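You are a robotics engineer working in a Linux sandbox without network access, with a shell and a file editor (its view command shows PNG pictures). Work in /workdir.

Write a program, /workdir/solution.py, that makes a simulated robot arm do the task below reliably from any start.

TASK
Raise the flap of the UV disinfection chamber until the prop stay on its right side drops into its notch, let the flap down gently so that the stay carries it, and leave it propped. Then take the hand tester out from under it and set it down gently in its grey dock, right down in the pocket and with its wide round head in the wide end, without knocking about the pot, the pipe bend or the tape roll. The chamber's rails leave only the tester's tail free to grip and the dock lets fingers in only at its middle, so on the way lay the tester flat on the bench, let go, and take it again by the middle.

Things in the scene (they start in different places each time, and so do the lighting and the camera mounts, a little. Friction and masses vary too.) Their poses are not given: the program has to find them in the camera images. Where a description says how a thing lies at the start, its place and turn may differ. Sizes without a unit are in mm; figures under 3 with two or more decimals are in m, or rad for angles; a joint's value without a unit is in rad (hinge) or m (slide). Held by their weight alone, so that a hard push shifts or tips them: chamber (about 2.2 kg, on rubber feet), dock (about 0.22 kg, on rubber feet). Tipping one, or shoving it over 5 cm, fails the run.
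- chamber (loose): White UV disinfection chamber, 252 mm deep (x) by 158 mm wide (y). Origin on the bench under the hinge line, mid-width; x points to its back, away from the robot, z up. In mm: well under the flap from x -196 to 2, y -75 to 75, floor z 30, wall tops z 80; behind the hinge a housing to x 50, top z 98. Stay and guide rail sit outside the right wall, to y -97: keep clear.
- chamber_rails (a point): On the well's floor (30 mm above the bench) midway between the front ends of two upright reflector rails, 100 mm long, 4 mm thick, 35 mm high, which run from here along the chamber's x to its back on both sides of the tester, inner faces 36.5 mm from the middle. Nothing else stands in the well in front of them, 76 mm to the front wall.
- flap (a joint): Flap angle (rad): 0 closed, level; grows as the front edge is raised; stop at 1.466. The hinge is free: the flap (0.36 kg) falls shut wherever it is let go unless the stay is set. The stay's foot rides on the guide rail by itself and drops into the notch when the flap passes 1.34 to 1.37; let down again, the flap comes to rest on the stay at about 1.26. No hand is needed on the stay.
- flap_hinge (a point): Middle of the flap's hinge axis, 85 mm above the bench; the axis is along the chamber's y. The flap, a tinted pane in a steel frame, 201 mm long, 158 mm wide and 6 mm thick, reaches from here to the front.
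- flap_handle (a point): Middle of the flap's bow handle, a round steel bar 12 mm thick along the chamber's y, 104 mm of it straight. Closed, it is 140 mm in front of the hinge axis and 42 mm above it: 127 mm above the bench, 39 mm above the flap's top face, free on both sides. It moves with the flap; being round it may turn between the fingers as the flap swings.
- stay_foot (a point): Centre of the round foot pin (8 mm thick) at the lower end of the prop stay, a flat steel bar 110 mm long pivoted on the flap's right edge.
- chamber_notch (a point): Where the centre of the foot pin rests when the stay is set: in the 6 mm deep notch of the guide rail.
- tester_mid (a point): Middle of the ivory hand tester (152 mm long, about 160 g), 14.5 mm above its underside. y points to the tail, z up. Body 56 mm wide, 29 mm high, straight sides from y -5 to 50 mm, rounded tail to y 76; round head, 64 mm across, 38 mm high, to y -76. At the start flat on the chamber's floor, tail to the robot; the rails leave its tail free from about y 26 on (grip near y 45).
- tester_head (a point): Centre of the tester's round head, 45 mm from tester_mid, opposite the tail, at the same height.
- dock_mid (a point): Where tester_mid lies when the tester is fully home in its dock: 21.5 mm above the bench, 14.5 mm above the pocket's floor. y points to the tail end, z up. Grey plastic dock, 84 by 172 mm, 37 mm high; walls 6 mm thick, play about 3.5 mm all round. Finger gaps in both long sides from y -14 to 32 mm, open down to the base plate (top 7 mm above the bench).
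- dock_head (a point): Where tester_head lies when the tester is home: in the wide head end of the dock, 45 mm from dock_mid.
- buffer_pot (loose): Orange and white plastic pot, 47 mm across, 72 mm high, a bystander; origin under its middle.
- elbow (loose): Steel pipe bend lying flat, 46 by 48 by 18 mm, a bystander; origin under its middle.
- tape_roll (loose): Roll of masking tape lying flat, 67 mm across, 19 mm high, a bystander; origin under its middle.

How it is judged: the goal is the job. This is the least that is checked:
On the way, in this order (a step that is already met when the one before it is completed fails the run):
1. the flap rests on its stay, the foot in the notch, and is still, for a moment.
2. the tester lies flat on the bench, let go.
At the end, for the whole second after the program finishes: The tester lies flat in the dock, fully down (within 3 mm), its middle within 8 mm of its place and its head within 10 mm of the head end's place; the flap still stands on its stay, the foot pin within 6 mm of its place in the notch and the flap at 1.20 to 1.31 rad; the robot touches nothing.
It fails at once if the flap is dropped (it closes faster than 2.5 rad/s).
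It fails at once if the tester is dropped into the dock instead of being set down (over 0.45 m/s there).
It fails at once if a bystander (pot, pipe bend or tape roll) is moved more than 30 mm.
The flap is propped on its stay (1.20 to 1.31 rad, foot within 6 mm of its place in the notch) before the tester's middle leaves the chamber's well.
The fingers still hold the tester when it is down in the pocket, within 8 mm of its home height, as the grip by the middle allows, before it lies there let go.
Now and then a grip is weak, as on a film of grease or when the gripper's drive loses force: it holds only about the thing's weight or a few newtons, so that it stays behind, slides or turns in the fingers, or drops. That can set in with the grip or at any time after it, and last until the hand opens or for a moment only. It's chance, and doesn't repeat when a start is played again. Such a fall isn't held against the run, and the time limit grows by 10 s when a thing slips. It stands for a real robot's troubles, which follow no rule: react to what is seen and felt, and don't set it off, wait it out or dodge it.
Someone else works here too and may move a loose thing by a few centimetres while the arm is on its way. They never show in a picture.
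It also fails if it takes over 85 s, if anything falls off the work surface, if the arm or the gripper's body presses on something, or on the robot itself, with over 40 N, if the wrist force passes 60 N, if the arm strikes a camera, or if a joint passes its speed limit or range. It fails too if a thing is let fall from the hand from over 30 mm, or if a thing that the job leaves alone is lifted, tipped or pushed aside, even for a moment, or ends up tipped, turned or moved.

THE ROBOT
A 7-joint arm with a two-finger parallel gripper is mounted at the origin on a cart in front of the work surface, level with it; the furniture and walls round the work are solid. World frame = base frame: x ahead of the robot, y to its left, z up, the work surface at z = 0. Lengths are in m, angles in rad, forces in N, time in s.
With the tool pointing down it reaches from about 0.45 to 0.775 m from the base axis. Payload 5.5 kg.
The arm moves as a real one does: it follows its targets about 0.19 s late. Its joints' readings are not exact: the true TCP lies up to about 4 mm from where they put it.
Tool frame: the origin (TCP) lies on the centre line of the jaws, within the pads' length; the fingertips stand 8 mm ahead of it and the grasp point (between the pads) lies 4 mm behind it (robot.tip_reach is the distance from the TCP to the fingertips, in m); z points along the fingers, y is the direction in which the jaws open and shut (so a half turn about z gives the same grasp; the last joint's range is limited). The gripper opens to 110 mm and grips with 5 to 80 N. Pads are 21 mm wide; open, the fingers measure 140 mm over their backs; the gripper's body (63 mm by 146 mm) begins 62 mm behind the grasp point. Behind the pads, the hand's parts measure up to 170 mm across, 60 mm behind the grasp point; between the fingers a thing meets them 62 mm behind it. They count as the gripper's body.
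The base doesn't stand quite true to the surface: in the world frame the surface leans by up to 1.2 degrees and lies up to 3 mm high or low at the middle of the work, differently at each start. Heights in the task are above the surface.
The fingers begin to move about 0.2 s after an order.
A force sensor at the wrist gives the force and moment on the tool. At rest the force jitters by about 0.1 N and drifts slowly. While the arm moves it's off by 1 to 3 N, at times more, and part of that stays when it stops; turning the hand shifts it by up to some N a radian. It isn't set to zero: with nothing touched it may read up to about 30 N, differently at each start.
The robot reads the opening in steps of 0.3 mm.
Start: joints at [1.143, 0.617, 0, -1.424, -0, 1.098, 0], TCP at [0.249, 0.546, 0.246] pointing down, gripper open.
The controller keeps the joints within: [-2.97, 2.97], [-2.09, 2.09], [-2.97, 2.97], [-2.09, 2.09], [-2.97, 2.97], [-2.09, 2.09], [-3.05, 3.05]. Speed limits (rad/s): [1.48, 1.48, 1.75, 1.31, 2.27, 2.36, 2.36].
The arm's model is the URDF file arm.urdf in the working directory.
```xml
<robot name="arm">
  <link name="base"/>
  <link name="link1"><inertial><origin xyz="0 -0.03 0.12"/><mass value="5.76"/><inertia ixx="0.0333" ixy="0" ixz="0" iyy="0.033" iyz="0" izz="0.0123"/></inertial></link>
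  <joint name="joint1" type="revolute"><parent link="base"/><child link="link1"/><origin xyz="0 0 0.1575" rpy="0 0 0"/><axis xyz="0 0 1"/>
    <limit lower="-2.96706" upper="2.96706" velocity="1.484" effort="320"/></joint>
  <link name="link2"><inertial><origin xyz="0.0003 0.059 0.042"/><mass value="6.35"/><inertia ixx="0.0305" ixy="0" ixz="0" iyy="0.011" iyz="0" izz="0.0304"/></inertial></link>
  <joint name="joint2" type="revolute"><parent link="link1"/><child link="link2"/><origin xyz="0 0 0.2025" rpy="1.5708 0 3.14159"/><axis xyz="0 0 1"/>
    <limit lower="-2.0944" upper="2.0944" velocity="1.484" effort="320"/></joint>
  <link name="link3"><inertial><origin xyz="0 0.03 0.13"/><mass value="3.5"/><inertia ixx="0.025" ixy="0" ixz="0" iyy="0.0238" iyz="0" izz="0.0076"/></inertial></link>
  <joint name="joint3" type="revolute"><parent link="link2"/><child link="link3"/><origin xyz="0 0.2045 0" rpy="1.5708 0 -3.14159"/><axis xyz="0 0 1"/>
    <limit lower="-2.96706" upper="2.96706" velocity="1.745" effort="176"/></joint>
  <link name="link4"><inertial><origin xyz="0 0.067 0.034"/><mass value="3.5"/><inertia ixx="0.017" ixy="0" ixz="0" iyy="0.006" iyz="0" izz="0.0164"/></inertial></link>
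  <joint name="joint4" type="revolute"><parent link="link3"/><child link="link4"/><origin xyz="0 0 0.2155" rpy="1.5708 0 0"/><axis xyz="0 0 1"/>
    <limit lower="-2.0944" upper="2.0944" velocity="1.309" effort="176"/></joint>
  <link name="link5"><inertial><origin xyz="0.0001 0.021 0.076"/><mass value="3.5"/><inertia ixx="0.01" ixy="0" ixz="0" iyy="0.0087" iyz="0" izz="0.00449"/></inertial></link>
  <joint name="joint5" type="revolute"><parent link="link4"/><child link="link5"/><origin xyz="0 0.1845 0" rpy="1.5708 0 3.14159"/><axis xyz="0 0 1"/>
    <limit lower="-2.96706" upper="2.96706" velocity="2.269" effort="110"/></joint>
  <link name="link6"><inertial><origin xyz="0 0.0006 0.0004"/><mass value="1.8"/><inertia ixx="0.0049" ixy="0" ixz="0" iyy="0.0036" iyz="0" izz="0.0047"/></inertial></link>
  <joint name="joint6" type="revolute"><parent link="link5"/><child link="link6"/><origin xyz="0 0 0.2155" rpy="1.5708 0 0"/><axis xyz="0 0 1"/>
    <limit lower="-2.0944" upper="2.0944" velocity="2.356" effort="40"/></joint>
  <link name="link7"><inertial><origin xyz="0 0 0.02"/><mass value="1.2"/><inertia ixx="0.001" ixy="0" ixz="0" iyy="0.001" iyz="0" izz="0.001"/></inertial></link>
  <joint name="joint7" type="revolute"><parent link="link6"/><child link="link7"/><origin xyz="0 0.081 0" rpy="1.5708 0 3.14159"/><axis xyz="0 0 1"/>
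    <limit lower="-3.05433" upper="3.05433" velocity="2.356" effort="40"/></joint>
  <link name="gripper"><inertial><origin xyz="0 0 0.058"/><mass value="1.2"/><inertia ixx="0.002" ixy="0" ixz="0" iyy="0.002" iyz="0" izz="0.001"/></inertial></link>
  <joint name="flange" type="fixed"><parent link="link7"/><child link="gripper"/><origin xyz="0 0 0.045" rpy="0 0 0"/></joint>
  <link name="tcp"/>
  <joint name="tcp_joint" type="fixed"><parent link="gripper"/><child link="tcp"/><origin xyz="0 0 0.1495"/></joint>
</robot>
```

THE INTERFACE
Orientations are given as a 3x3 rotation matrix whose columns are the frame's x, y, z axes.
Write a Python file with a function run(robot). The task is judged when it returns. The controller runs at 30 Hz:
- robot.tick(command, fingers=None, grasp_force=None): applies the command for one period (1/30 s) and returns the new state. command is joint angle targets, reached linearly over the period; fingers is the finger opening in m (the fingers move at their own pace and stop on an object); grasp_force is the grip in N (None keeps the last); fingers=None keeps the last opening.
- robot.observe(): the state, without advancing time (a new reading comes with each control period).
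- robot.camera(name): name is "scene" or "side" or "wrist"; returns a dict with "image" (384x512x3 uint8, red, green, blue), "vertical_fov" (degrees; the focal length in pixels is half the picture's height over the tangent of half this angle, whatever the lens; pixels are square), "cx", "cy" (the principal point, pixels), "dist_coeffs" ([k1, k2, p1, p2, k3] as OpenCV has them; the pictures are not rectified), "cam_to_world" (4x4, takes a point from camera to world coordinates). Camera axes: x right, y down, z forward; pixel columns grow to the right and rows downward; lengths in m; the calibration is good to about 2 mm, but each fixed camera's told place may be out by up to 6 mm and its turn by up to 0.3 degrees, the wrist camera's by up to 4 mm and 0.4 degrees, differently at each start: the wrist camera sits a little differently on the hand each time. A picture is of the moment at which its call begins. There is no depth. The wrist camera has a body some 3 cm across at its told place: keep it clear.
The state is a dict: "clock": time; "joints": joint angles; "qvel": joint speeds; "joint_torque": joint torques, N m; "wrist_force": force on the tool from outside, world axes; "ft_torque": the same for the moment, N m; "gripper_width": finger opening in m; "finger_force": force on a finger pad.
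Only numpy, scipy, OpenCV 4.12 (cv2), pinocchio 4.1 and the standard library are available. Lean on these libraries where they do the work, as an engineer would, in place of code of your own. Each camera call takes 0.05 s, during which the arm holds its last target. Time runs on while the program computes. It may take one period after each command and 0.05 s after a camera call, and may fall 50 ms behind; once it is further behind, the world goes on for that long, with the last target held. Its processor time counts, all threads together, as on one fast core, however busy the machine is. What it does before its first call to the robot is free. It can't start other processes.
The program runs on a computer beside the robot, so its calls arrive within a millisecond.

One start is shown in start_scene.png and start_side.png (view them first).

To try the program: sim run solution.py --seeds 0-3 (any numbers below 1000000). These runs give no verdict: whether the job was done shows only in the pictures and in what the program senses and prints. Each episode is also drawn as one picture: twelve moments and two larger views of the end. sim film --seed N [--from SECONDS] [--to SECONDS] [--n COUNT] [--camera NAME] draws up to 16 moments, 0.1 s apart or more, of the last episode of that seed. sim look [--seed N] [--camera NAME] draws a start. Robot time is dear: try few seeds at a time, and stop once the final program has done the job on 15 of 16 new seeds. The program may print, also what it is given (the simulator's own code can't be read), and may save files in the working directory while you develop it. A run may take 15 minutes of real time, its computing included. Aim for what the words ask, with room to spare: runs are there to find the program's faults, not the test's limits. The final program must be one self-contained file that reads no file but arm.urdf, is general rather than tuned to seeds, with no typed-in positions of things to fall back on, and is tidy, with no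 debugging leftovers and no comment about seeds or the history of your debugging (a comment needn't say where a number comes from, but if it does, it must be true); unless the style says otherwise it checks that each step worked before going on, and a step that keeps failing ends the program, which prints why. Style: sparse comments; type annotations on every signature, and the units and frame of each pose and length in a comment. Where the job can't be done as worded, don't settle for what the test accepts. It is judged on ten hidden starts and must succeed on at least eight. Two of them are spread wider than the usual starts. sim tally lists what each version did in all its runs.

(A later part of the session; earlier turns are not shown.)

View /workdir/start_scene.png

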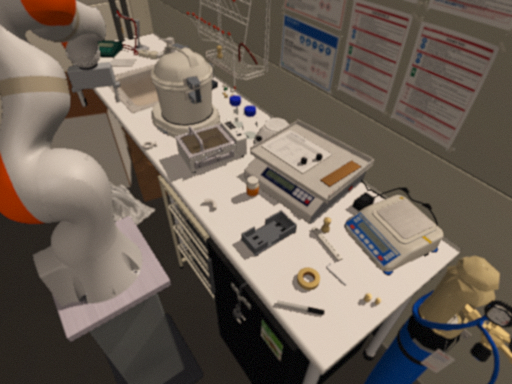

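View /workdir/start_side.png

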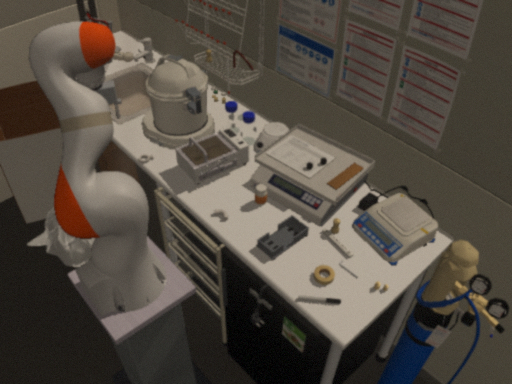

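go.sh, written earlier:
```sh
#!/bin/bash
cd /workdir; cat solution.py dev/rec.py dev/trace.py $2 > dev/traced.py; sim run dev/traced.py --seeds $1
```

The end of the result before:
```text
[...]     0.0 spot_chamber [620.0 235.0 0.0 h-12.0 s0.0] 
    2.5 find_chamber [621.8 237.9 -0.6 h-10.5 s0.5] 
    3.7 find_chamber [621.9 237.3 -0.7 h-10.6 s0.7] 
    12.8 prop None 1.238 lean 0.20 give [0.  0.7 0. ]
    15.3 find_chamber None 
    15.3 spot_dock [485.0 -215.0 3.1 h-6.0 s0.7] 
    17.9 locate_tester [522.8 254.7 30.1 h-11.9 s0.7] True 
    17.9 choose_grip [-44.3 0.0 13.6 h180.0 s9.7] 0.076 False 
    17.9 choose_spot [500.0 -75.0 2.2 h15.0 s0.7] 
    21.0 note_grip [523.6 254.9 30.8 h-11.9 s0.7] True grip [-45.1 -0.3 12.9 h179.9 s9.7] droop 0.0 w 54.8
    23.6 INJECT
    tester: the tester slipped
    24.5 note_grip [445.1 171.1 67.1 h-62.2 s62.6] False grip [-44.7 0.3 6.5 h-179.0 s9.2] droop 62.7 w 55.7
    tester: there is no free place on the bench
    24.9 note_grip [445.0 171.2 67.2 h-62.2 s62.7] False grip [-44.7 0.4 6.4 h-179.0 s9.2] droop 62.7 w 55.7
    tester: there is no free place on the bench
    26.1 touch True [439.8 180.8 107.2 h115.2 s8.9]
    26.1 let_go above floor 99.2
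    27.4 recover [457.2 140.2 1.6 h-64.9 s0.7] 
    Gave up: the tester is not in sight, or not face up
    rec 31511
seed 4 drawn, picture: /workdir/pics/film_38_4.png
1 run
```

```bash
cd /workdir; sim film --seed 4 --from 23.4 --to 29 --n 12 --camera wrist
```

View /workdir/pics/part_4_4.png

View /workdir/pics/film_38_4.png

```text
picture: /workdir/pics/part_4_4.png
```

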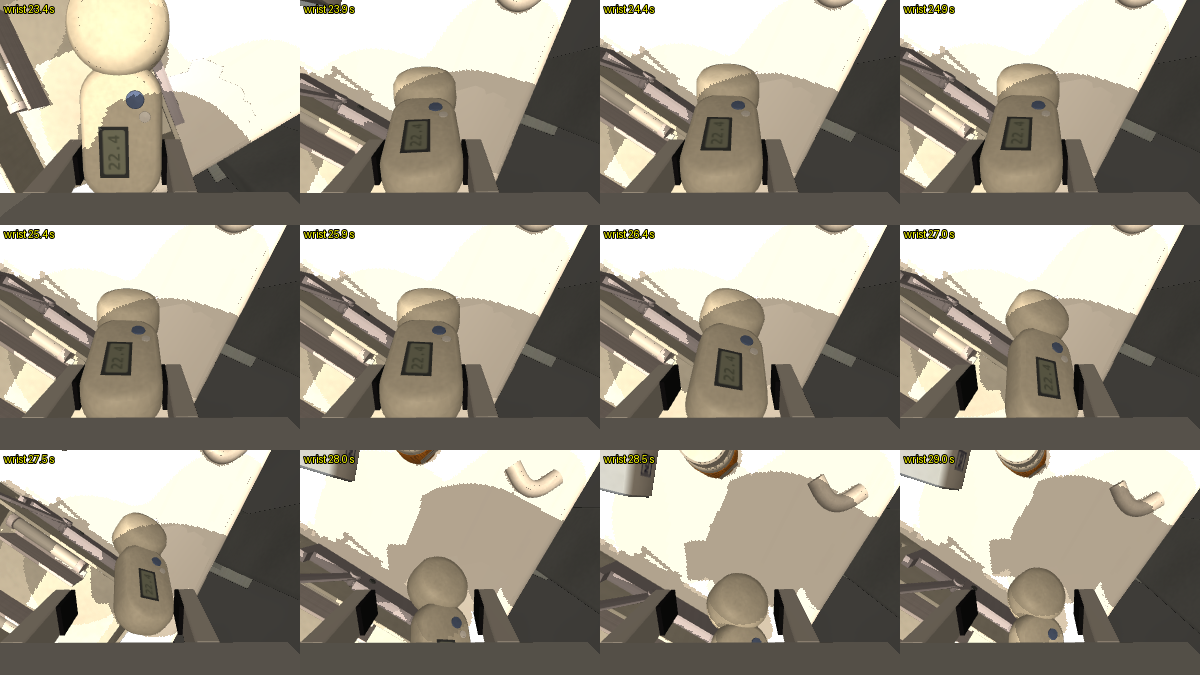

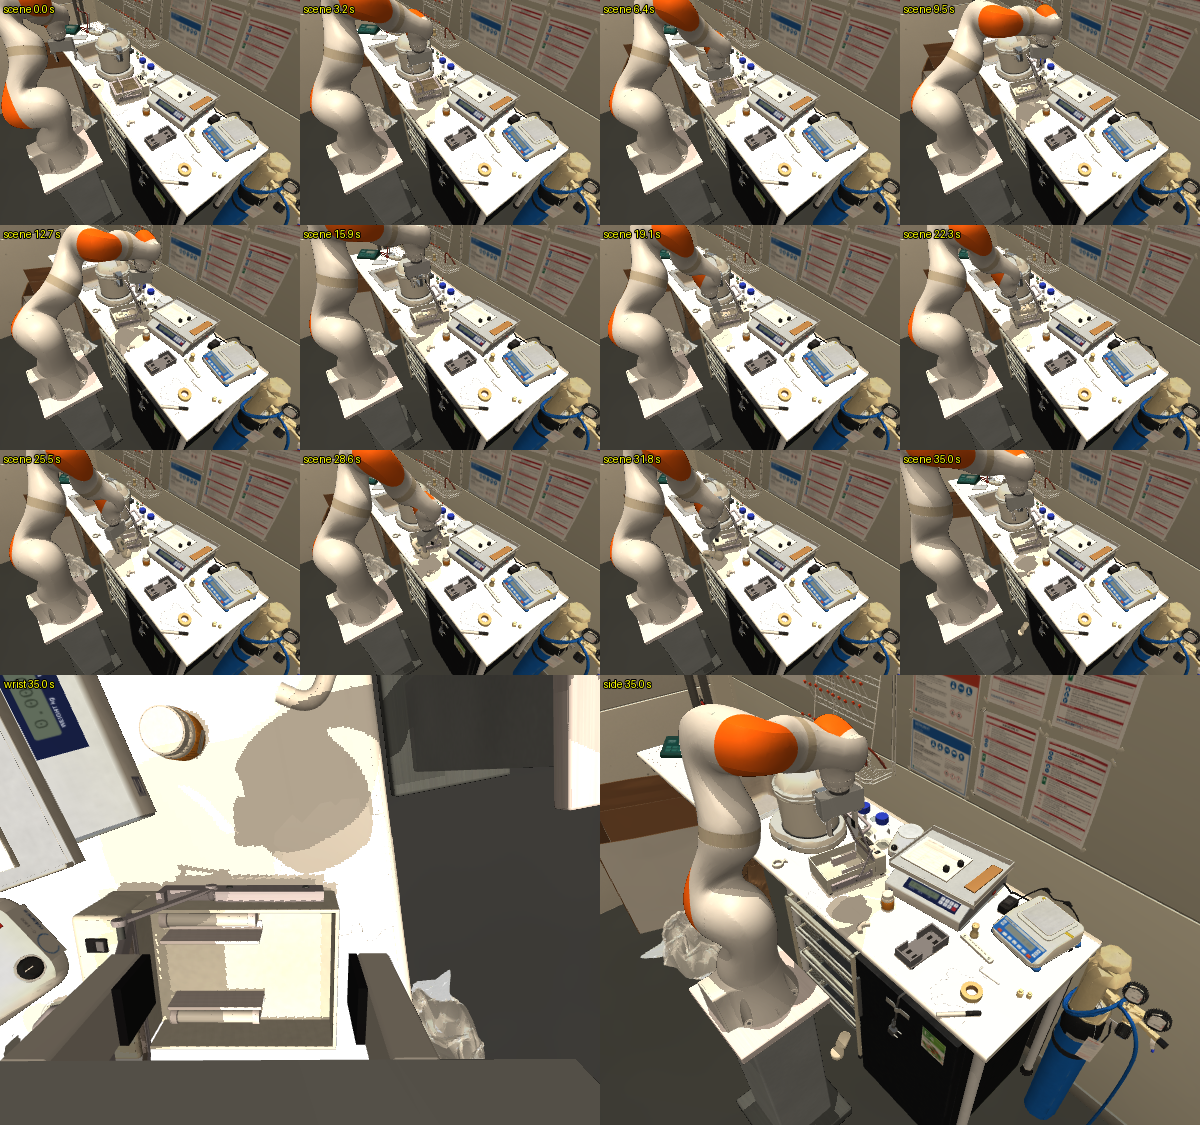

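```bash
cd /workdir; python3 - <<'E'
from dev.ed import Ed
e=Ed()
e.rep('''along straight lines from joints `first` through TCP poses."""''','''along lines from joints `first` through TCP poses.

        The lines are straight, but bow outwards where the elbow could not fold enough.
        """''')
e.rep("""            for share in np.linspace(0, 1, count + 1)[1:]:
""","""            for share in np.linspace(0, 1, count + 1)[1:-1]:
""")
e.rep("""                knots.append(self.ik(via, seed))
""","""                wrist = (via @ WRIST)[:3, 3] - SHOULDER
                via[:2, 3] += wrist[:2] * max(0.0, np.sqrt(max(0.0, FOLDED ** 2 - wrist[2] ** 2)) / norm(wrist[:2]) - 1)
                knots.append(self.ik(via, seed))
            knots.append(last)
""")
e.rep("WRIST = shift(z=-0.2755)\n","")
e.rep("class Arm:","""SHOULDER = np.array([0, 0, 0.36])  # m, world
WRIST = shift(z=-0.2755)  # in the tool frame
FOLDED = 0.417  # m, least distance between the two


class Arm:""")
e.rep("""                heads = np.vstack([apply(inv(self.chamber) @ hand @ inv(grip), TESTER_OUTLINES[0]) for hand in hands])
                if clearance(heads, FLAP_BOXES) > 0.008:
""","""                heads = np.vstack([apply(inv(self.chamber) @ hand @ inv(grip), head) for hand in hands])
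                if clearance(heads, FLAP_BOXES) > min(0.008, clearance(heads[:len(head)], FLAP_BOXES) - 0.002):
""")
e.rep("arm.knots(arm.ik(start @ grip), [above], 0.04)[1:]]","arm.knots(arm.ik(start @ grip), [above], 0.04)]")
e.rep("""        arm = self.arm
        for spot in self.map.spots""","""        arm, head = self.arm, TESTER_OUTLINES[0] + self.sag(self.droop) * [1, 1, 0]
        for spot in self.map.spots""")
e.rep("""        arm.fingers(OPENING if self.room""","""        self.droop = 0.0
        arm.fingers(OPENING if self.room""")
e.save()
E
dev/go.sh 4 dev/inj_b.py
```

```text
seed 4: ran (35.39 s, 0.69 s of it while the program computed)
  peaks (forces smoothed over 0.04 s; joint_speed as a share of its limit): {'wrist_N': 10.63, 'joint_speed': 0.7}
  printed:
    0.0 spot_chamber [620.0 235.0 0.0 h-12.0 s0.0] 
    2.5 find_chamber [621.8 237.9 -0.6 h-10.5 s0.5] 
    3.7 find_chamber [621.9 237.3 -0.7 h-10.6 s0.7] 
    12.8 prop None 1.238 lean 0.20 give [0.  0.7 0. ]
    15.3 find_chamber None 
    15.3 spot_dock [485.0 -215.0 3.1 h-6.0 s0.7] 
    17.9 locate_tester [522.8 254.7 30.1 h-11.9 s0.7] True 
    17.9 choose_grip [-44.3 0.0 13.6 h180.0 s9.7] 0.076 False 
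    17.9 choose_spot [500.0 -75.0 2.2 h15.0 s0.7] 
    21.0 note_grip [523.6 254.9 30.8 h-11.9 s0.7] True grip [-45.1 -0.3 12.8 h179.9 s9.7] droop 0.0 w 54.8
    23.6 INJECT
    tester: the tester slipped
    24.4 note_grip [445.1 171.1 67.2 h-62.2 s62.7] False grip [-44.7 0.4 6.5 h-179.0 s9.2] droop 62.7 w 55.7
    tester: there is no free place on the bench
    24.9 note_grip [445.0 171.1 67.1 h-62.3 s62.7] False grip [-44.7 0.4 6.4 h-178.9 s9.2] droop 62.7 w 55.7
    tester: there is no free place on the bench
    26.1 touch True [439.8 180.9 106.7 h115.2 s8.9]
    26.1 let_go above floor 98.7
    27.3 recover [457.2 140.2 1.6 h-64.9 s0.7] 
    33.5 locate_tester [437.7 179.3 60.7 h-58.8 s58.7] False 
    Gave up: there is no room for the fingers round the tester
    rec 31511
seed 4 drawn, picture: /workdir/pics/film_39_4.png
1 run
```

```bash
cd /workdir; cat > dev/replay.py <<'E'
from dev.t3 import *
import solution
class Replay:
    def __init__(s,key):
        s.o,s.log=pickle.load(open('data/r_%s.pkl'%key,'rb')); s.i=0; s.k=0
    def observe(s): return s.o[0]['state']
    def tick(s,*a): s.i+=1; return s.log[s.i-1][3]
    def camera(s,n): s.k+=1; assert s.o[s.k-1]['name']==n; return s.o[s.k-1]
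E
python3 - <<'E'
from dev.replay import *
j=Job(Replay(31511)); cs=Job.choose_spot
def dbg(s,start,grip,pull):
    if pull<.1: return cs(s,start,grip,pull)
    print(s.grip,s.sag(s.droop))
    for spot in s.map.spots(s.chamber,s.dock,grip,start,pull):
        above=raised(spot,CARRY_HEIGHT)@grip
        print(spot[:2,3],round(np.degrees(heading(spot))),s.room(spot@grip),s.arm.reaches(start@grip),s.arm.reaches(start@grip,above),s.arm.reaches(raised(spot,-.008)@grip))
    raise SystemExit
Job.choose_spot=dbg
j.prop_flap(); j.move_tester()
E
```

```text
tester: the tester slipped
[[-0.9881 -0.01    0.1537 -0.0447]
 [-0.017   0.9988 -0.0448  0.0004]
 [-0.1531 -0.0469 -0.9871  0.0065]
 [ 0.      0.      0.      1.    ]] [-0.052   0.     -0.0966]
[0.41  0.095] 105 -0.0016006188518246202 True True True
[ 0.5   -0.075] 15 -0.0016006188518246228 True True True
[ 0.485 -0.08 ] -45 -0.0021473002643341427 True True True
[ 0.5  -0.09] -15 -0.0016006188518246246 True True True
[ 0.49  -0.085] -30 -0.0016006188518246246 True True True
[ 0.52  -0.075] 30 -0.0016006188518246246 True True True
[ 0.47 -0.03] 90 -0.0016006188518246228 True True True
[ 0.5  -0.09] 0 -0.0016006188518246237 True True True
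[ 0.46 -0.06] 75 -0.0016006188518246254 True True True
[ 0.4  -0.35] -90 -0.0016006188518246246 True True True
[ 0.41  -0.345] -105 -0.001600618851824622 True True True
[ 0.405 -0.345] -75 -0.0016006188518246254 True True True
[ 0.415 -0.33 ] 45 -0.0016006188518246246 True True True
```

```bash
cd /workdir; python3 - <<'E'
from dev.ed import Ed
e=Ed()
e.rep("""        for spot in self.map.spots""","""        grip = raised(grip, max(0.0, GRIP_HEIGHT - (grip @ GRASP_POINT)[2, 3]))
        for spot in self.map.spots""")
e.save()
E
sed 's/_WHEN={1:2.6}/_WHEN={1:3.0,2:2.5}/' dev/inj_a.py > dev/inj_b.py; dev/go.sh 4 dev/inj_b.py
```

```text
seed 4: ran (39.36 s, 0.12 s of it while the program computed)
  peaks (forces smoothed over 0.04 s; joint_speed as a share of its limit): {'wrist_N': 11.03, 'joint_speed': 0.7}
  printed:
    0.0 spot_chamber [620.0 235.0 0.0 h-12.0 s0.0] 
    2.5 find_chamber [621.8 237.9 -0.6 h-10.5 s0.5] 
    3.7 find_chamber [621.9 237.3 -0.7 h-10.6 s0.7] 
    12.8 prop None 1.238 lean 0.20 give [0.  0.7 0. ]
    15.3 find_chamber None 
    15.3 spot_dock [485.0 -215.0 3.1 h-6.0 s0.7] 
    17.9 locate_tester [522.8 254.7 30.1 h-11.9 s0.7] True 
    17.9 choose_grip [-44.3 0.0 13.6 h180.0 s9.7] 0.076 False 
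    17.9 choose_spot [500.0 -75.0 2.2 h15.0 s0.7] 
    21.0 note_grip [523.6 254.9 30.8 h-11.9 s0.7] True grip [-45.1 -0.3 12.9 h179.9 s9.7] droop 0.0 w 54.8
    23.6 INJECT
    tester: the tester slipped
    24.5 note_grip [445.1 171.1 67.1 h-62.2 s62.6] False grip [-44.7 0.3 6.5 h-179.0 s9.2] droop 62.7 w 55.7
    24.5 choose_spot [410.0 95.0 2.3 h105.0 s0.7] 
    25.7 note_grip [438.0 178.2 110.0 h-75.8 s75.3] False grip [-45.6 0.5 5.9 h-177.9 s8.9] droop 75.3 w 55.4
    26.5 note_grip [438.3 180.6 120.5 h-68.7 s76.9] False grip [-45.3 0.5 5.8 h-177.9 s8.9] droop 76.9 w 55.4
    tester: the tester is not seen in the fingers
    tester: the tester is not seen in the fingers
    31.9 touch True [396.6 145.5 131.1 h-72.9 s9.4]
    31.9 let_go above floor 123.6
    33.1 recover [382.3 186.8 2.1 h106.9 s0.7] 
    Gave up: the tester is not in sight, or not face up
    rec 31511
seed 4 drawn, picture: /workdir/pics/film_40_4.png
1 run
```

```bash
cd /workdir; python3 -m dev.fl 31511 | tail -1 | cut -c200-; python3 -m dev.sheet 31511 24,25,26,27,28,29
```

View /workdir/m.png

```text
3, 23.8), (24, 24.5), (25, 25.7), (26, 26.5), (27, 29.3), (28, 29.6), (29, 34.2), (30, 36.2), (31, 37.9)]
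```

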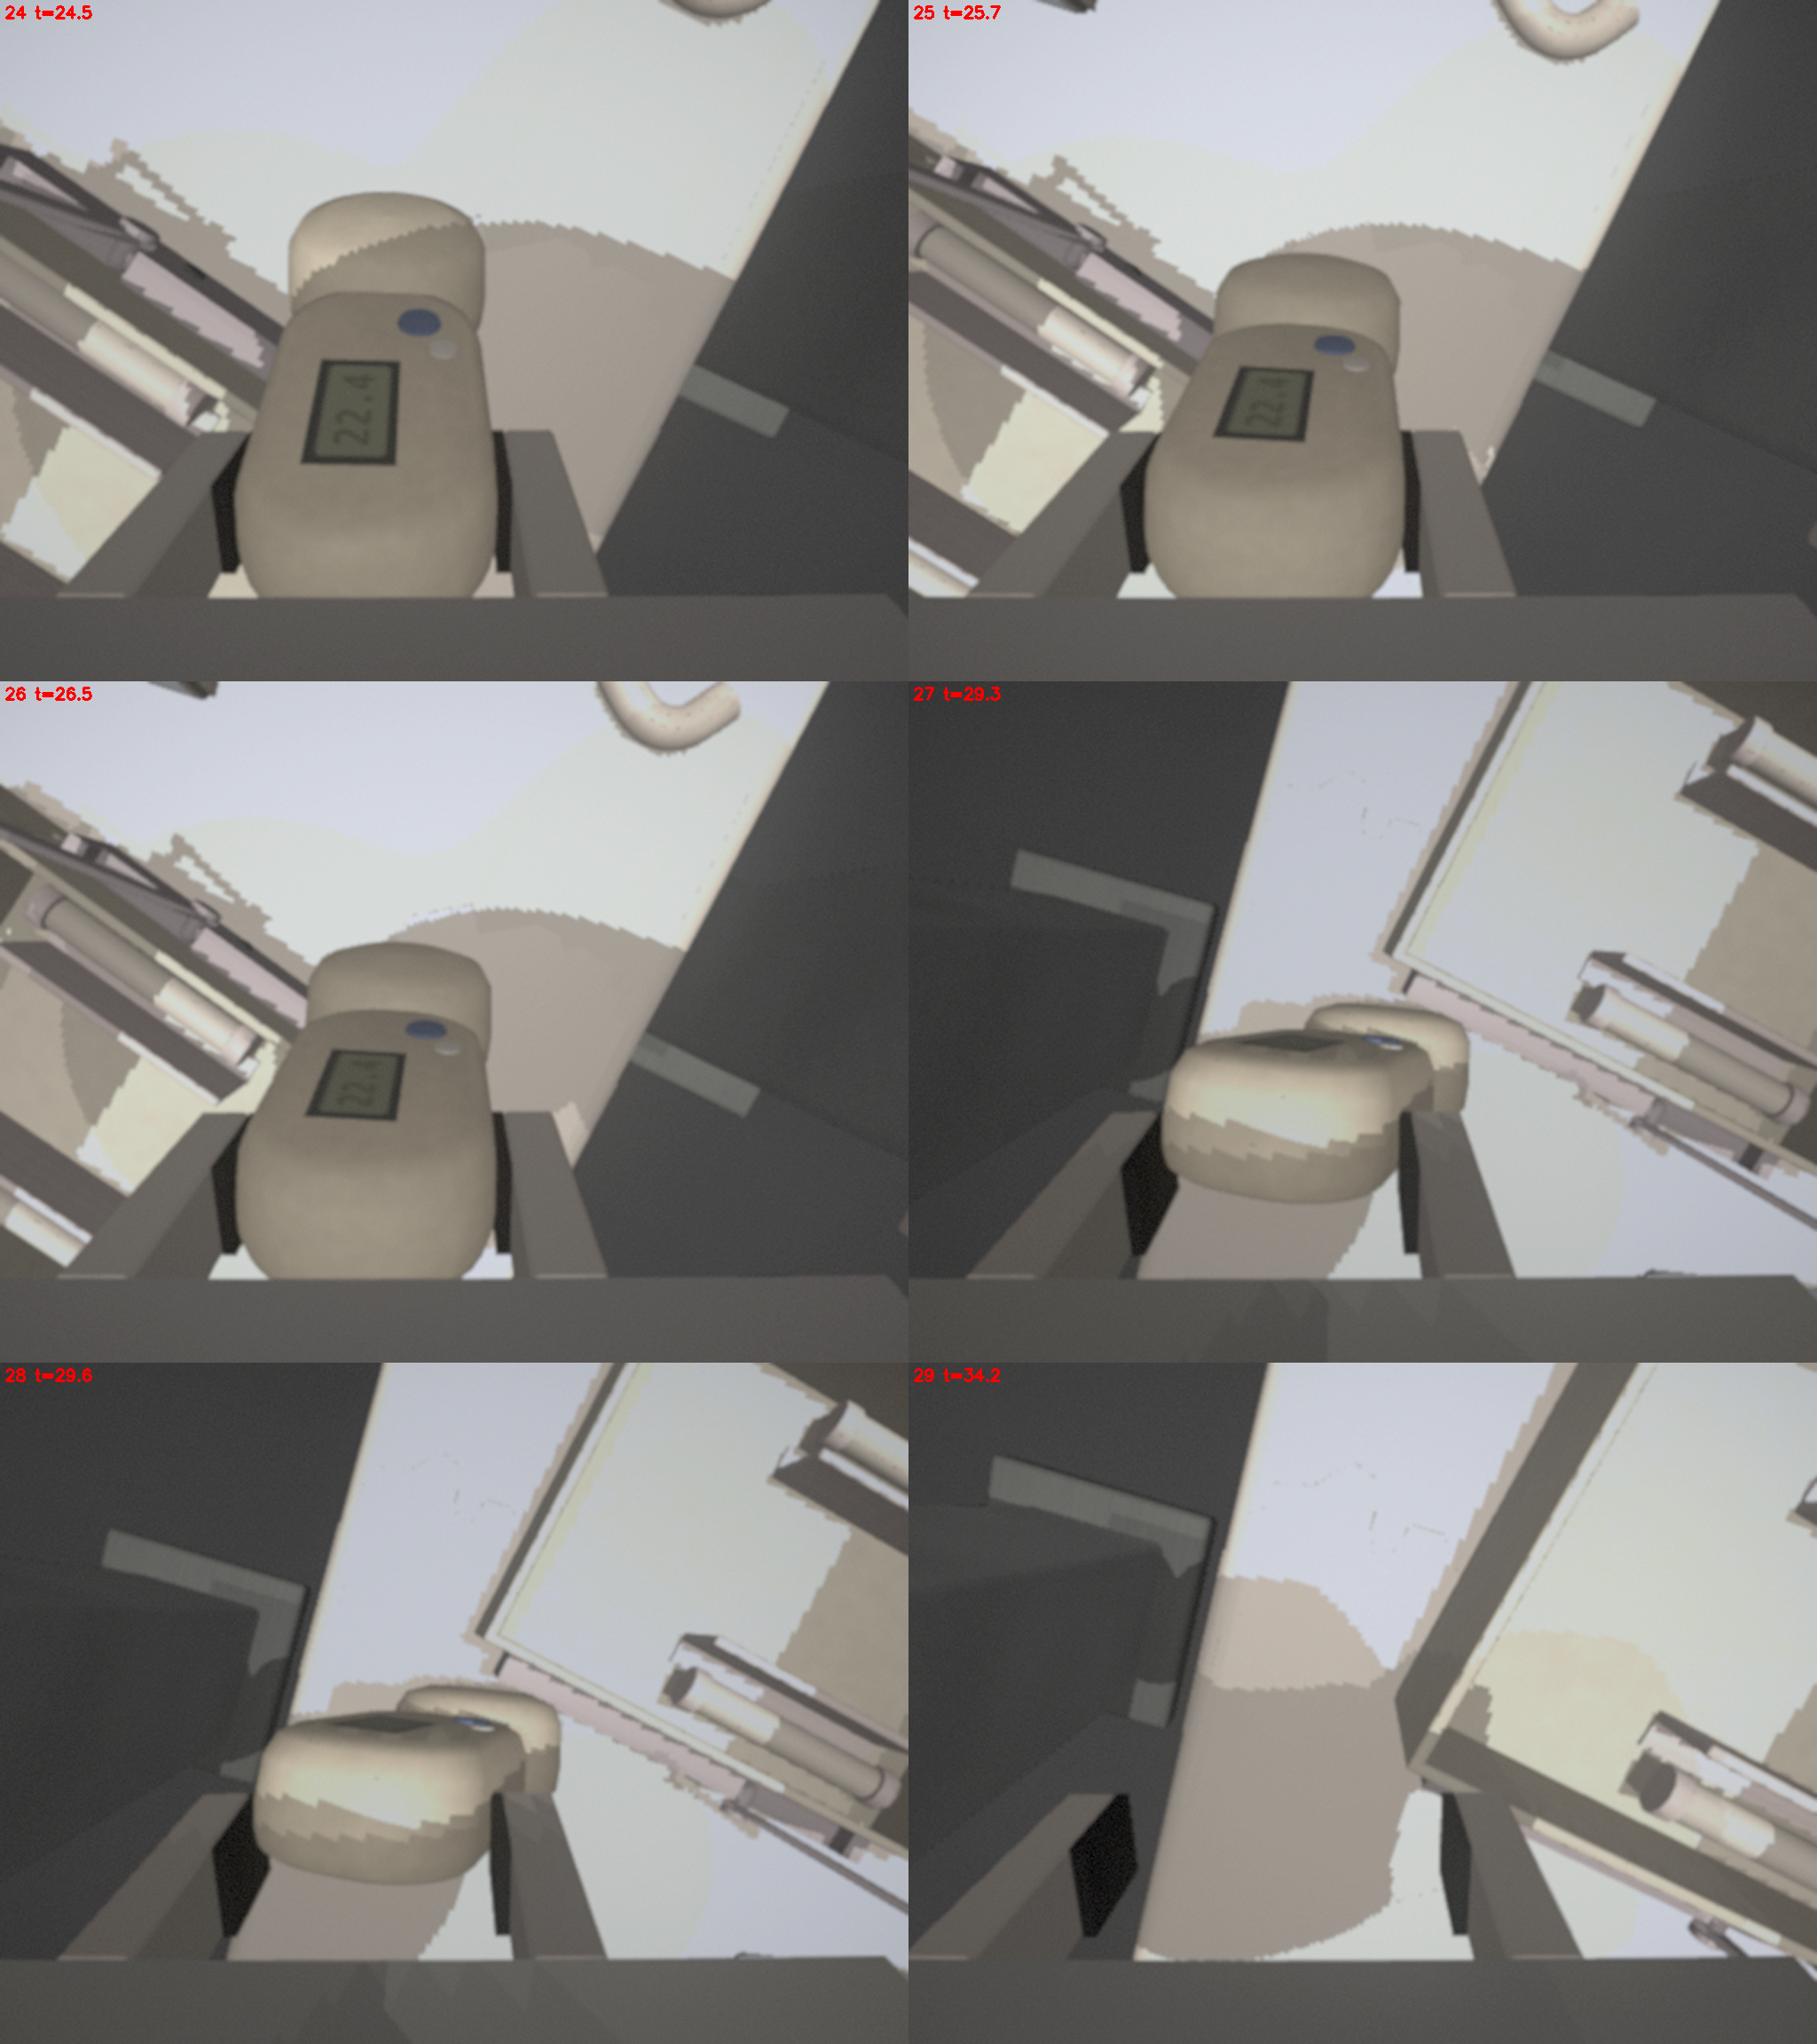

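```bash
cd /workdir; python3 - <<'E'
from dev.ed import Ed
e=Ed()
e.between("        here = self.flat(self.held())\n","    def recover(",'''        for _ in range(2):  # lifted, a loosely held tester may swing down further
            self.carry(self.flat(self.held(), CARRY_HEIGHT), speed=0.12, watched=False)
            self.track_droop()
        spot = self.choose_spot(self.held(), self.grip, 0.15)
        self.carry(self.flat(spot @ self.runway(self.droop), CARRY_HEIGHT), speed=0.15, watched=False)
        self.track_droop()
        self.lay_down(spot)
        return spot

''')
e.rep("""    def held(self)""",'''    def track_droop(self) -> None:
        try:
            self.note_grip()
        except Slipped:
            if not self.holding():
                raise
            self.droop = np.pi / 2  # it hangs so steeply that its face cannot be seen

    def held(self)''')
e.rep("""speed=0.07, push=8)
            self.note_grip()""","""speed=0.07, push=8)
            self.track_droop()""")
e.rep("        for angle in np.radians(range(-105, 106, 15)):\n","        for swivel in np.radians(range(-105, 106, 15)):\n            angle = heading(near) + swivel\n")
e.rep("0.03 * abs(angle - heading(near))","0.06 * abs(swivel)")
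e.rep("""        tester, flat = self.note_grip()
        if flat and (inv(self.floor(tester)) @ tester)[2, 3] < 0.004:
            self.seated = self.is_home(tester)
""","""        self.track_droop()
        tester = self.held()
        if abs(self.droop) < LEVEL and abs((inv(self.floor(tester)) @ tester)[2, 3]) < 0.004:
            self.seated = self.is_home(tester)
""")
e.rep('''    def note_grip(self) -> tuple[Array, bool]:
        """Measure how the tester sits in the fingers; returns its pose and whether it lies flat."""''','''    def note_grip(self) -> None:
        """Measure how the tester sits in the fingers."""''')
e.rep("        return tester, lying is not None\n\n    def track","\n    def track")
e.save()
E
dev/go.sh 4 dev/inj_b.py
```

```text
seed 4: stopped at 48.02 s: the arm or the gripper's body pressed on something with over 40 N (gripper body/arm wrist3 on tester_c0) (48.02 s, 0.19 s of it while the program computed)
  peaks (forces smoothed over 0.04 s; joint_speed as a share of its limit): {'wrist_N': 59.28, 'joint_speed': 0.7}
  printed:
    0.0 spot_chamber [620.0 235.0 0.0 h-12.0 s0.0] 
    2.5 find_chamber [621.8 237.9 -0.6 h-10.5 s0.5] 
    3.7 find_chamber [621.9 237.3 -0.7 h-10.6 s0.7] 
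    12.8 prop None 1.238 lean 0.20 give [0.  0.7 0. ]
    15.3 find_chamber None 
    15.3 spot_dock [485.0 -215.0 3.1 h-6.0 s0.7] 
    17.9 locate_tester [522.8 254.7 30.1 h-11.9 s0.7] True 
    17.9 choose_grip [-44.3 0.0 13.6 h180.0 s9.7] 0.076 False 
    17.9 choose_spot [420.0 70.0 2.3 h175.7 s0.7] 
    21.0 note_grip None grip [-45.1 -0.3 12.8 h179.9 s9.7] droop 0.0 w 54.8
    23.6 INJECT
    tester: the tester slipped
    24.4 note_grip None grip [-46.2 0.4 6.5 h-178.9 s9.1] droop 60.4 w 55.4
    25.9 note_grip None grip [-47.3 0.4 6.1 h-178.5 s9.0] droop 82.4 w 55.4
    26.7 note_grip None grip [-47.3 0.3 6.1 h-178.5 s9.0] droop 82.4 w 55.4
    26.7 choose_spot [480.0 -80.0 2.5 h-51.2 s0.7] 
    29.6 note_grip None grip [-47.4 0.3 6.1 h-178.5 s9.0] droop 83.1 w 55.4
    32.4 touch True [522.3 -129.8 121.7 h130.4 s8.9]
    33.6 touch True [517.4 -123.4 120.7 h130.4 s8.9]
    33.6 note_grip None grip [-46.6 0.3 6.2 h-178.4 s9.0] droop 82.6 w 55.4
    35.1 touch False [479.6 -76.7 96.6 h130.4 s8.9]
    35.1 note_grip None grip [-42.1 1.4 5.0 h-178.6 s9.0] droop 54.0 w 55.7
    36.5 touch False [454.3 -45.8 52.4 h130.4 s8.9]
    36.5 note_grip None grip [-40.4 2.5 4.6 h179.6 s9.1] droop 28.7 w 55.7
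    37.5 touch False [444.0 -33.6 21.8 h130.4 s8.9]
    37.5 note_grip None grip [-42.0 0.3 4.8 h179.3 s9.1] droop 7.1 w 55.4
    38.8 touch True [444.2 -32.7 18.1 h130.4 s8.9]
    38.8 let_go above floor 10.8
    40.0 recover [480.0 -80.0 2.5 h-51.2 s0.7] 
    41.0 locate_tester [471.1 -60.4 10.0 h-48.6 s8.5] False 
    41.0 choose_grip [-8.4 0.0 13.5 h180.0 s8.0] 0.076 False 
    41.0 choose_spot [485.0 -85.0 2.5 h-18.5 s0.7] 
    44.1 note_grip None grip [-13.1 -1.0 9.8 h-179.6 s0.1] droop 1.5 w 54.5
    46.2 INJECT
    tester: the tester slipped
    46.9 note_grip None grip [-20.1 0.4 18.9 h-178.3 s1.2] droop 85.2 w 54.5
    rec 31511
seed 4 drawn, picture: /workdir/pics/film_41_4.png
1 run
```

```bash
cd /workdir; python3 - <<'E'
from dev.ed import Ed
e=Ed()
e.rep("""        if norm((inv(origin) @ arm.pose - inv(origin) @ pick)[:2, 3] / [0.06, 0.015]) < 1:
""","""        if abs(self.droop) < 0.7 and norm((inv(origin) @ (arm.pose - pick))[:2, 3] / [0.06, 0.015]) < 1:
""")
e.rep("[raised(start, 0.001) @ self.runway(droop)","[start @ self.runway(droop)")
e.rep("standing = spot @ self.runway(self.droop) @ self.grip","standing = spot @ shift(0.01 * self.droop) @ self.runway(self.droop) @ self.grip  # the end drags a little")
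e.rep("""        self.taken = (old & self.doubtful) | self.tall | (np.minimum(dimness(start), dimness(now)) > 1.1)
""","""        dark = np.minimum(dimness(start), dimness(now)) > 1.1
        labels = cv2.connectedComponents(dark.astype(np.uint8))[1]
        brink = cv2.dilate((dark & np.isin(labels, labels[:, 0])).astype(np.uint8), np.ones((9, 9))) > 0
        self.taken = (old & self.doubtful) | self.tall | dark | brink
""")
e.rep("""            angle = heading(near) + swivel
""","""            angle = heading(near) + swivel
            if abs(angle) > 2.0:
                continue
""")
e.save()
E
sed -i 's/j.map=BenchMap(np.eye(4),ps,ps,ps)/j.map=BenchMap(np.eye(4),ps,ps,ps)/; s/g,.08)/g,.06)/; s/^  for i,c in enumerate(o):/  for i,c in []:/' dev/t3.py; python3 -m dev.t3;  dev/go.sh 5-8
```

View /workdir/m.png

```text
[0.62  0.235] [ 0.485 -0.215] -6.0 [-0.0443  0.      0.0136] 0.17 0.076 0.0038119769573483134 (0.076, True) 0.007811976957348315 0.02 0.14
[0.655 0.265] [ 0.48 -0.3 ] 6.0 [-0.0443  0.      0.0136] 0.17 0.076 0.0038119769573483134 (0.076, True) 0.007811976957348315 0.02 0.16
[0.64  0.255] [ 0.49  -0.195] -30.0 [-0.0443  0.      0.0136] 0.17 0.076 0.0038119769573483134 (0.076, True) 0.007811976957348315 0.02 0.14
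[0.645 0.235] [ 0.45 -0.24] 6.0 [-0.0443  0.      0.0136] 0.17 0.076 0.0038119769573483134 (0.076, True) 0.007811976957348315 0.02 0.14
[0.625 0.25 ] [ 0.47  -0.215] 30.0 [-0.0443  0.      0.0136] 0.17 0.076 0.0038119769573483134 (0.076, True) 0.007811976957348315 0.02 0.14
[0.615 0.225] [ 0.49 -0.19] -12.0 [-0.0443  0.      0.0136] 0.17 0.076 0.0038119769573483134 (0.076, True) 0.007811976957348315 0.01 0.13
[0.605 0.25 ] [ 0.465 -0.165] -12.0 [-0.0443  0.      0.0136] 0.17 0.076 0.0038119769573483134 (0.076, True) 0.007811976957348315 0.02 0.13
[0.59 0.26] [ 0.455 -0.275] 24.0 [-0.0443  0.      0.0136] 0.17 0.076 0.0038119769573483134 (0.076, True) 0.007811976957348315 0.02 0.15
[0.645 0.285] [ 0.49 -0.24] -30.0 [-0.0443  0.      0.0136] 0.17 0.076 0.0038119769573483134 (0.076, True) 0.007811976957348315 0.02 0.17
[0.615 0.25 ] [ 0.465 -0.3  ] 36.0 [-0.0443  0.      0.0136] 0.17 0.076 0.0038119769573483134 (0.076, True) 0.007811976957348315 0.02 0.13
[0.605 0.27 ] [ 0.49 -0.15] -12.0 [-0.0443  0.      0.0136] 0.17 0.076 0.0038119769573483134 (0.076, True) 0.007811976957348315 0.02 0.14
[0.58 0.29] [ 0.475 -0.105] 6.0 [-0.0443  0.      0.0136] 0.17 0.076 0.0038119769573483134 (0.076, True) 0.007811976957348315 0.02 0.15
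seed 5: ran (46.93 s, 0.05 s of it while the program computed)
  peaks (forces smoothed over 0.04 s; joint_speed as a share of its limit): {'wrist_N': 11.81, 'joint_speed': 0.7}
  printed:
    0.0 spot_chamber [605.0 250.0 0.0 h-4.0 s0.0] 
    2.5 find_chamber [600.7 249.0 4.2 h-1.1 s0.4] 
    3.6 find_chamber [601.4 249.0 3.9 h-1.2 s0.7] 
    12.8 prop None 1.239 lean 0.20 give [0.3 0.6 0. ]
    15.2 find_chamber None 
    15.2 spot_dock [465.0 -165.0 -1.1 h-12.0 s0.7] 
    17.8 locate_tester [495.6 249.9 33.4 h-3.0 s0.7] True 
    17.8 choose_grip [-44.3 0.0 13.6 h180.0 s9.7] 0.076 False 
    17.8 choose_spot [450.0 40.0 1.1 h-84.9 s0.7] 
    20.8 note_grip None grip [-44.8 -0.1 13.1 h180.0 s9.7] droop -0.0 w 54.8
    28.2 touch True [446.0 84.5 14.0 h95.0 s9.1]
    28.2 let_go above floor -0.0
    30.5 locate_tester [450.0 41.4 0.2 h-84.8 s0.7] True 
    30.5 choose_grip [-9.0 0.0 13.5 h180.0 s0.0] 0.076 True 
    33.4 note_grip None grip [-9.2 -0.5 13.0 h179.8 s0.0] droop 0.0 w 54.2
    36.7 find_dock [466.3 -159.0 -4.0 h-18.2 s0.7] 
    40.5 touch False [457.2 -157.1 38.2 h161.6 s0.7]
    41.7 touch False [457.3 -156.9 22.4 h161.6 s0.7]
    43.3 touch True [457.3 -156.9 17.6 h161.6 s0.7]
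    43.3 let_go above floor [-0.0 -0.0 1.5 h-0.0 s0.0]
    45.4 locate_tester [465.4 -158.4 3.2 h-18.3 s0.7] True 
    The flap is propped and the tester is in its dock.
    rec 60061
seed 6: ran (48.68 s)
  peaks (forces smoothed over 0.04 s; joint_speed as a share of its limit): {'wrist_N': 12.92, 'joint_speed': 0.7}
  printed:
    0.0 spot_chamber [590.0 260.0 0.0 h4.0 s0.0] 
    2.4 find_chamber [578.7 245.4 2.1 h1.7 s0.6] 
    3.5 find_chamber [578.8 245.1 1.5 h1.6 s0.8] 
    12.6 prop None 1.242 lean 0.20 give [0.  0.2 0. ]
    15.1 find_chamber None 
    15.1 spot_dock [455.1 -275.0 4.7 h24.0 s0.8] 
    17.7 locate_tester [481.9 243.0 32.5 h0.9 s0.8] True 
    17.7 choose_grip [-44.3 0.0 13.6 h180.0 s9.7] 0.076 False 
    17.7 choose_spot [480.0 -110.0 3.9 h22.8 s0.8] 
    20.8 note_grip None grip [-44.9 -0.0 13.0 h-179.9 s9.7] droop -0.0 w 54.8
    30.2 touch True [438.9 -127.4 15.7 h-157.1 s9.0]
    30.2 let_go above floor -0.0
    32.5 locate_tester [478.5 -109.6 1.9 h23.6 s0.8] True 
    32.5 choose_grip [-9.0 0.0 13.5 h180.0 s0.0] 0.076 True 
    35.4 note_grip None grip [-9.5 -0.3 12.8 h-180.0 s0.0] droop 0.0 w 53.9
    38.3 find_dock [443.9 -276.4 2.5 h24.2 s0.8] 
    42.0 touch False [435.9 -280.4 44.6 h-155.8 s0.8]
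    43.3 touch False [435.7 -280.4 28.8 h-155.8 s0.8]
    45.1 touch True [435.6 -280.5 22.9 h-155.8 s0.8]
    45.1 let_go above floor [-0.1 0.1 0.4 h-0.0 s0.0]
    47.2 locate_tester [443.5 -275.8 9.2 h24.0 s0.8] True 
    The flap is propped and the tester is in its dock.
    rec 38653
seed 7: ran (48.95 s)
  peaks (forces smoothed over 0.04 s; joint_speed as a share of its limit): {'wrist_N': 15.13, 'joint_speed': 0.7}
  printed:
    0.0 spot_chamber [625.0 250.0 0.0 h0.0 s0.0] 
    2.4 find_chamber [617.9 242.8 7.5 h1.3 s0.4] 
    3.6 find_chamber [618.8 242.9 6.5 h1.2 s1.0] 
    12.8 prop None 1.237 lean 0.20 give [-1.   0.4  0. ]
    15.3 find_chamber None 
    15.3 spot_dock [470.0 -215.0 -2.1 h30.0 s1.0] 
    17.9 locate_tester [517.5 241.5 35.8 h1.8 s1.0] True 
    17.9 choose_grip [-44.3 0.0 13.6 h180.0 s9.7] 0.076 False 
    17.9 choose_spot [450.0 -85.0 0.1 h-112.5 s1.0] 
    21.0 note_grip None grip [-45.2 -0.3 13.8 h180.0 s9.7] droop -0.0 w 54.8
    29.0 touch True [467.0 -43.4 14.4 h67.5 s8.7]
    29.0 let_go above floor -0.0
    31.2 locate_tester [449.8 -83.3 -0.2 h-112.4 s1.0] True 
    31.2 choose_grip [-9.0 0.0 13.5 h180.0 s0.0] 0.076 True 
    34.1 note_grip None grip [-9.4 -0.5 13.1 h179.7 s0.0] droop 0.0 w 54.2
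    38.4 find_dock [469.0 -212.2 -1.3 h25.8 s1.1] 
    42.2 touch False [460.6 -217.5 40.9 h-154.5 s1.1]
    43.5 touch False [460.6 -217.2 25.0 h-154.5 s1.1]
    45.4 touch True [460.6 -217.1 18.6 h-154.5 s1.1]
    45.4 let_go above floor [-0.1 0.1 -0.1 h0.0 s0.0]
    47.5 locate_tester [468.2 -212.0 5.2 h25.8 s1.1] True 
    The flap is propped and the tester is in its dock.
    rec 60864
seed 8: ran (64.15 s, 0.05 s of it while the program computed)
  peaks (forces smoothed over 0.04 s; joint_speed as a share of its limit): {'wrist_N': 16.81, 'joint_speed': 0.7}; upsets: ['dock was moved 16 mm at 52.2 s']
  printed:
    0.0 spot_chamber [615.0 225.0 0.0 h-4.0 s0.0] 
    2.4 find_chamber [605.4 239.4 -3.2 h-0.9 s0.5] 
    3.6 find_chamber [606.2 238.8 -3.2 h-0.9 s0.7] 
    12.8 prop None 1.237 lean 0.20 give [-0.8  0.7  0. ]
    15.3 find_chamber None 
    15.3 spot_dock [490.0 -190.0 -0.1 h-12.0 s0.7] 
    18.0 locate_tester [509.9 237.4 27.9 h-1.3 s0.7] True 
    18.0 choose_grip [-44.3 0.0 13.6 h180.0 s9.7] 0.076 False 
    18.0 choose_spot [465.0 15.0 -0.6 h-84.6 s0.7] 
    21.1 note_grip None grip [-44.6 -0.2 13.1 h179.8 s9.7] droop -0.0 w 54.8
    tester: the tester slipped
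    22.2 note_grip None grip [-45.7 -0.2 20.1 h179.5 s9.7] droop 0.0 w 55.7
    22.2 let_go above floor 0.3
    23.5 recover [510.2 237.7 28.3 h-1.0 s0.7] 
    24.4 locate_tester [509.9 237.1 28.0 h-1.1 s0.7] True 
    24.4 choose_grip [-44.3 0.0 13.6 h180.0 s9.7] 0.076 False 
    24.4 choose_spot [465.0 15.0 -0.6 h-84.6 s0.7] 
    27.4 note_grip None grip [-44.6 -0.2 13.2 h179.6 s9.7] droop -0.0 w 54.8
    tester: the tester slipped
    29.6 note_grip None grip [-47.0 0.3 14.8 h179.7 s9.8] droop 16.9 w 54.8
    31.5 touch False [465.6 237.9 47.0 h178.9 s9.0]
    32.5 touch True [465.7 238.0 44.8 h178.9 s9.0]
    32.5 let_go above floor 1.4
    33.7 recover [509.9 237.1 28.0 h-1.1 s0.7] 
    34.6 locate_tester [509.6 237.7 27.8 h-0.7 s0.7] True 
    34.6 choose_grip [-44.3 0.0 13.6 h180.0 s9.7] 0.076 False 
    34.6 choose_spot [465.0 15.0 -0.6 h-84.6 s0.7] 
    37.6 note_grip None grip [-44.7 -0.2 13.1 h179.8 s9.7] droop -0.0 w 54.8
    45.1 touch True [460.8 59.5 12.1 h95.3 s9.9]
    45.1 let_go above floor -0.0
    47.4 locate_tester [464.3 16.3 -0.9 h-84.4 s0.7] True 
    47.4 choose_grip [-9.0 0.0 13.5 h180.0 s0.0] 0.076 True 
    50.3 note_grip None grip [-9.3 -0.5 13.0 h179.9 s0.0] droop 0.0 w 54.2
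    53.6 find_dock [496.1 -164.1 0.8 h-15.6 s0.7] 
    57.2 touch False [487.5 -162.0 43.0 h164.3 s0.7]
    58.5 touch False [487.3 -162.0 27.2 h164.3 s0.7]
    60.5 touch True [487.2 -162.0 20.1 h164.3 s0.7]
    60.5 let_go above floor [-0.1 0.0 -0.8 h-0.0 s0.0]
    62.7 locate_tester [496.0 -164.1 7.2 h-15.7 s0.7] True 
    The flap is propped and the tester is in its dock.
    rec 75934
seed 5 drawn, picture: /workdir/pics/film_45_5.png
seed 6 drawn, picture: /workdir/pics/film_45_6.png
seed 7 drawn, picture: /workdir/pics/film_45_7.png
seed 8 drawn, picture: /workdir/pics/film_45_8.png
4 run
```

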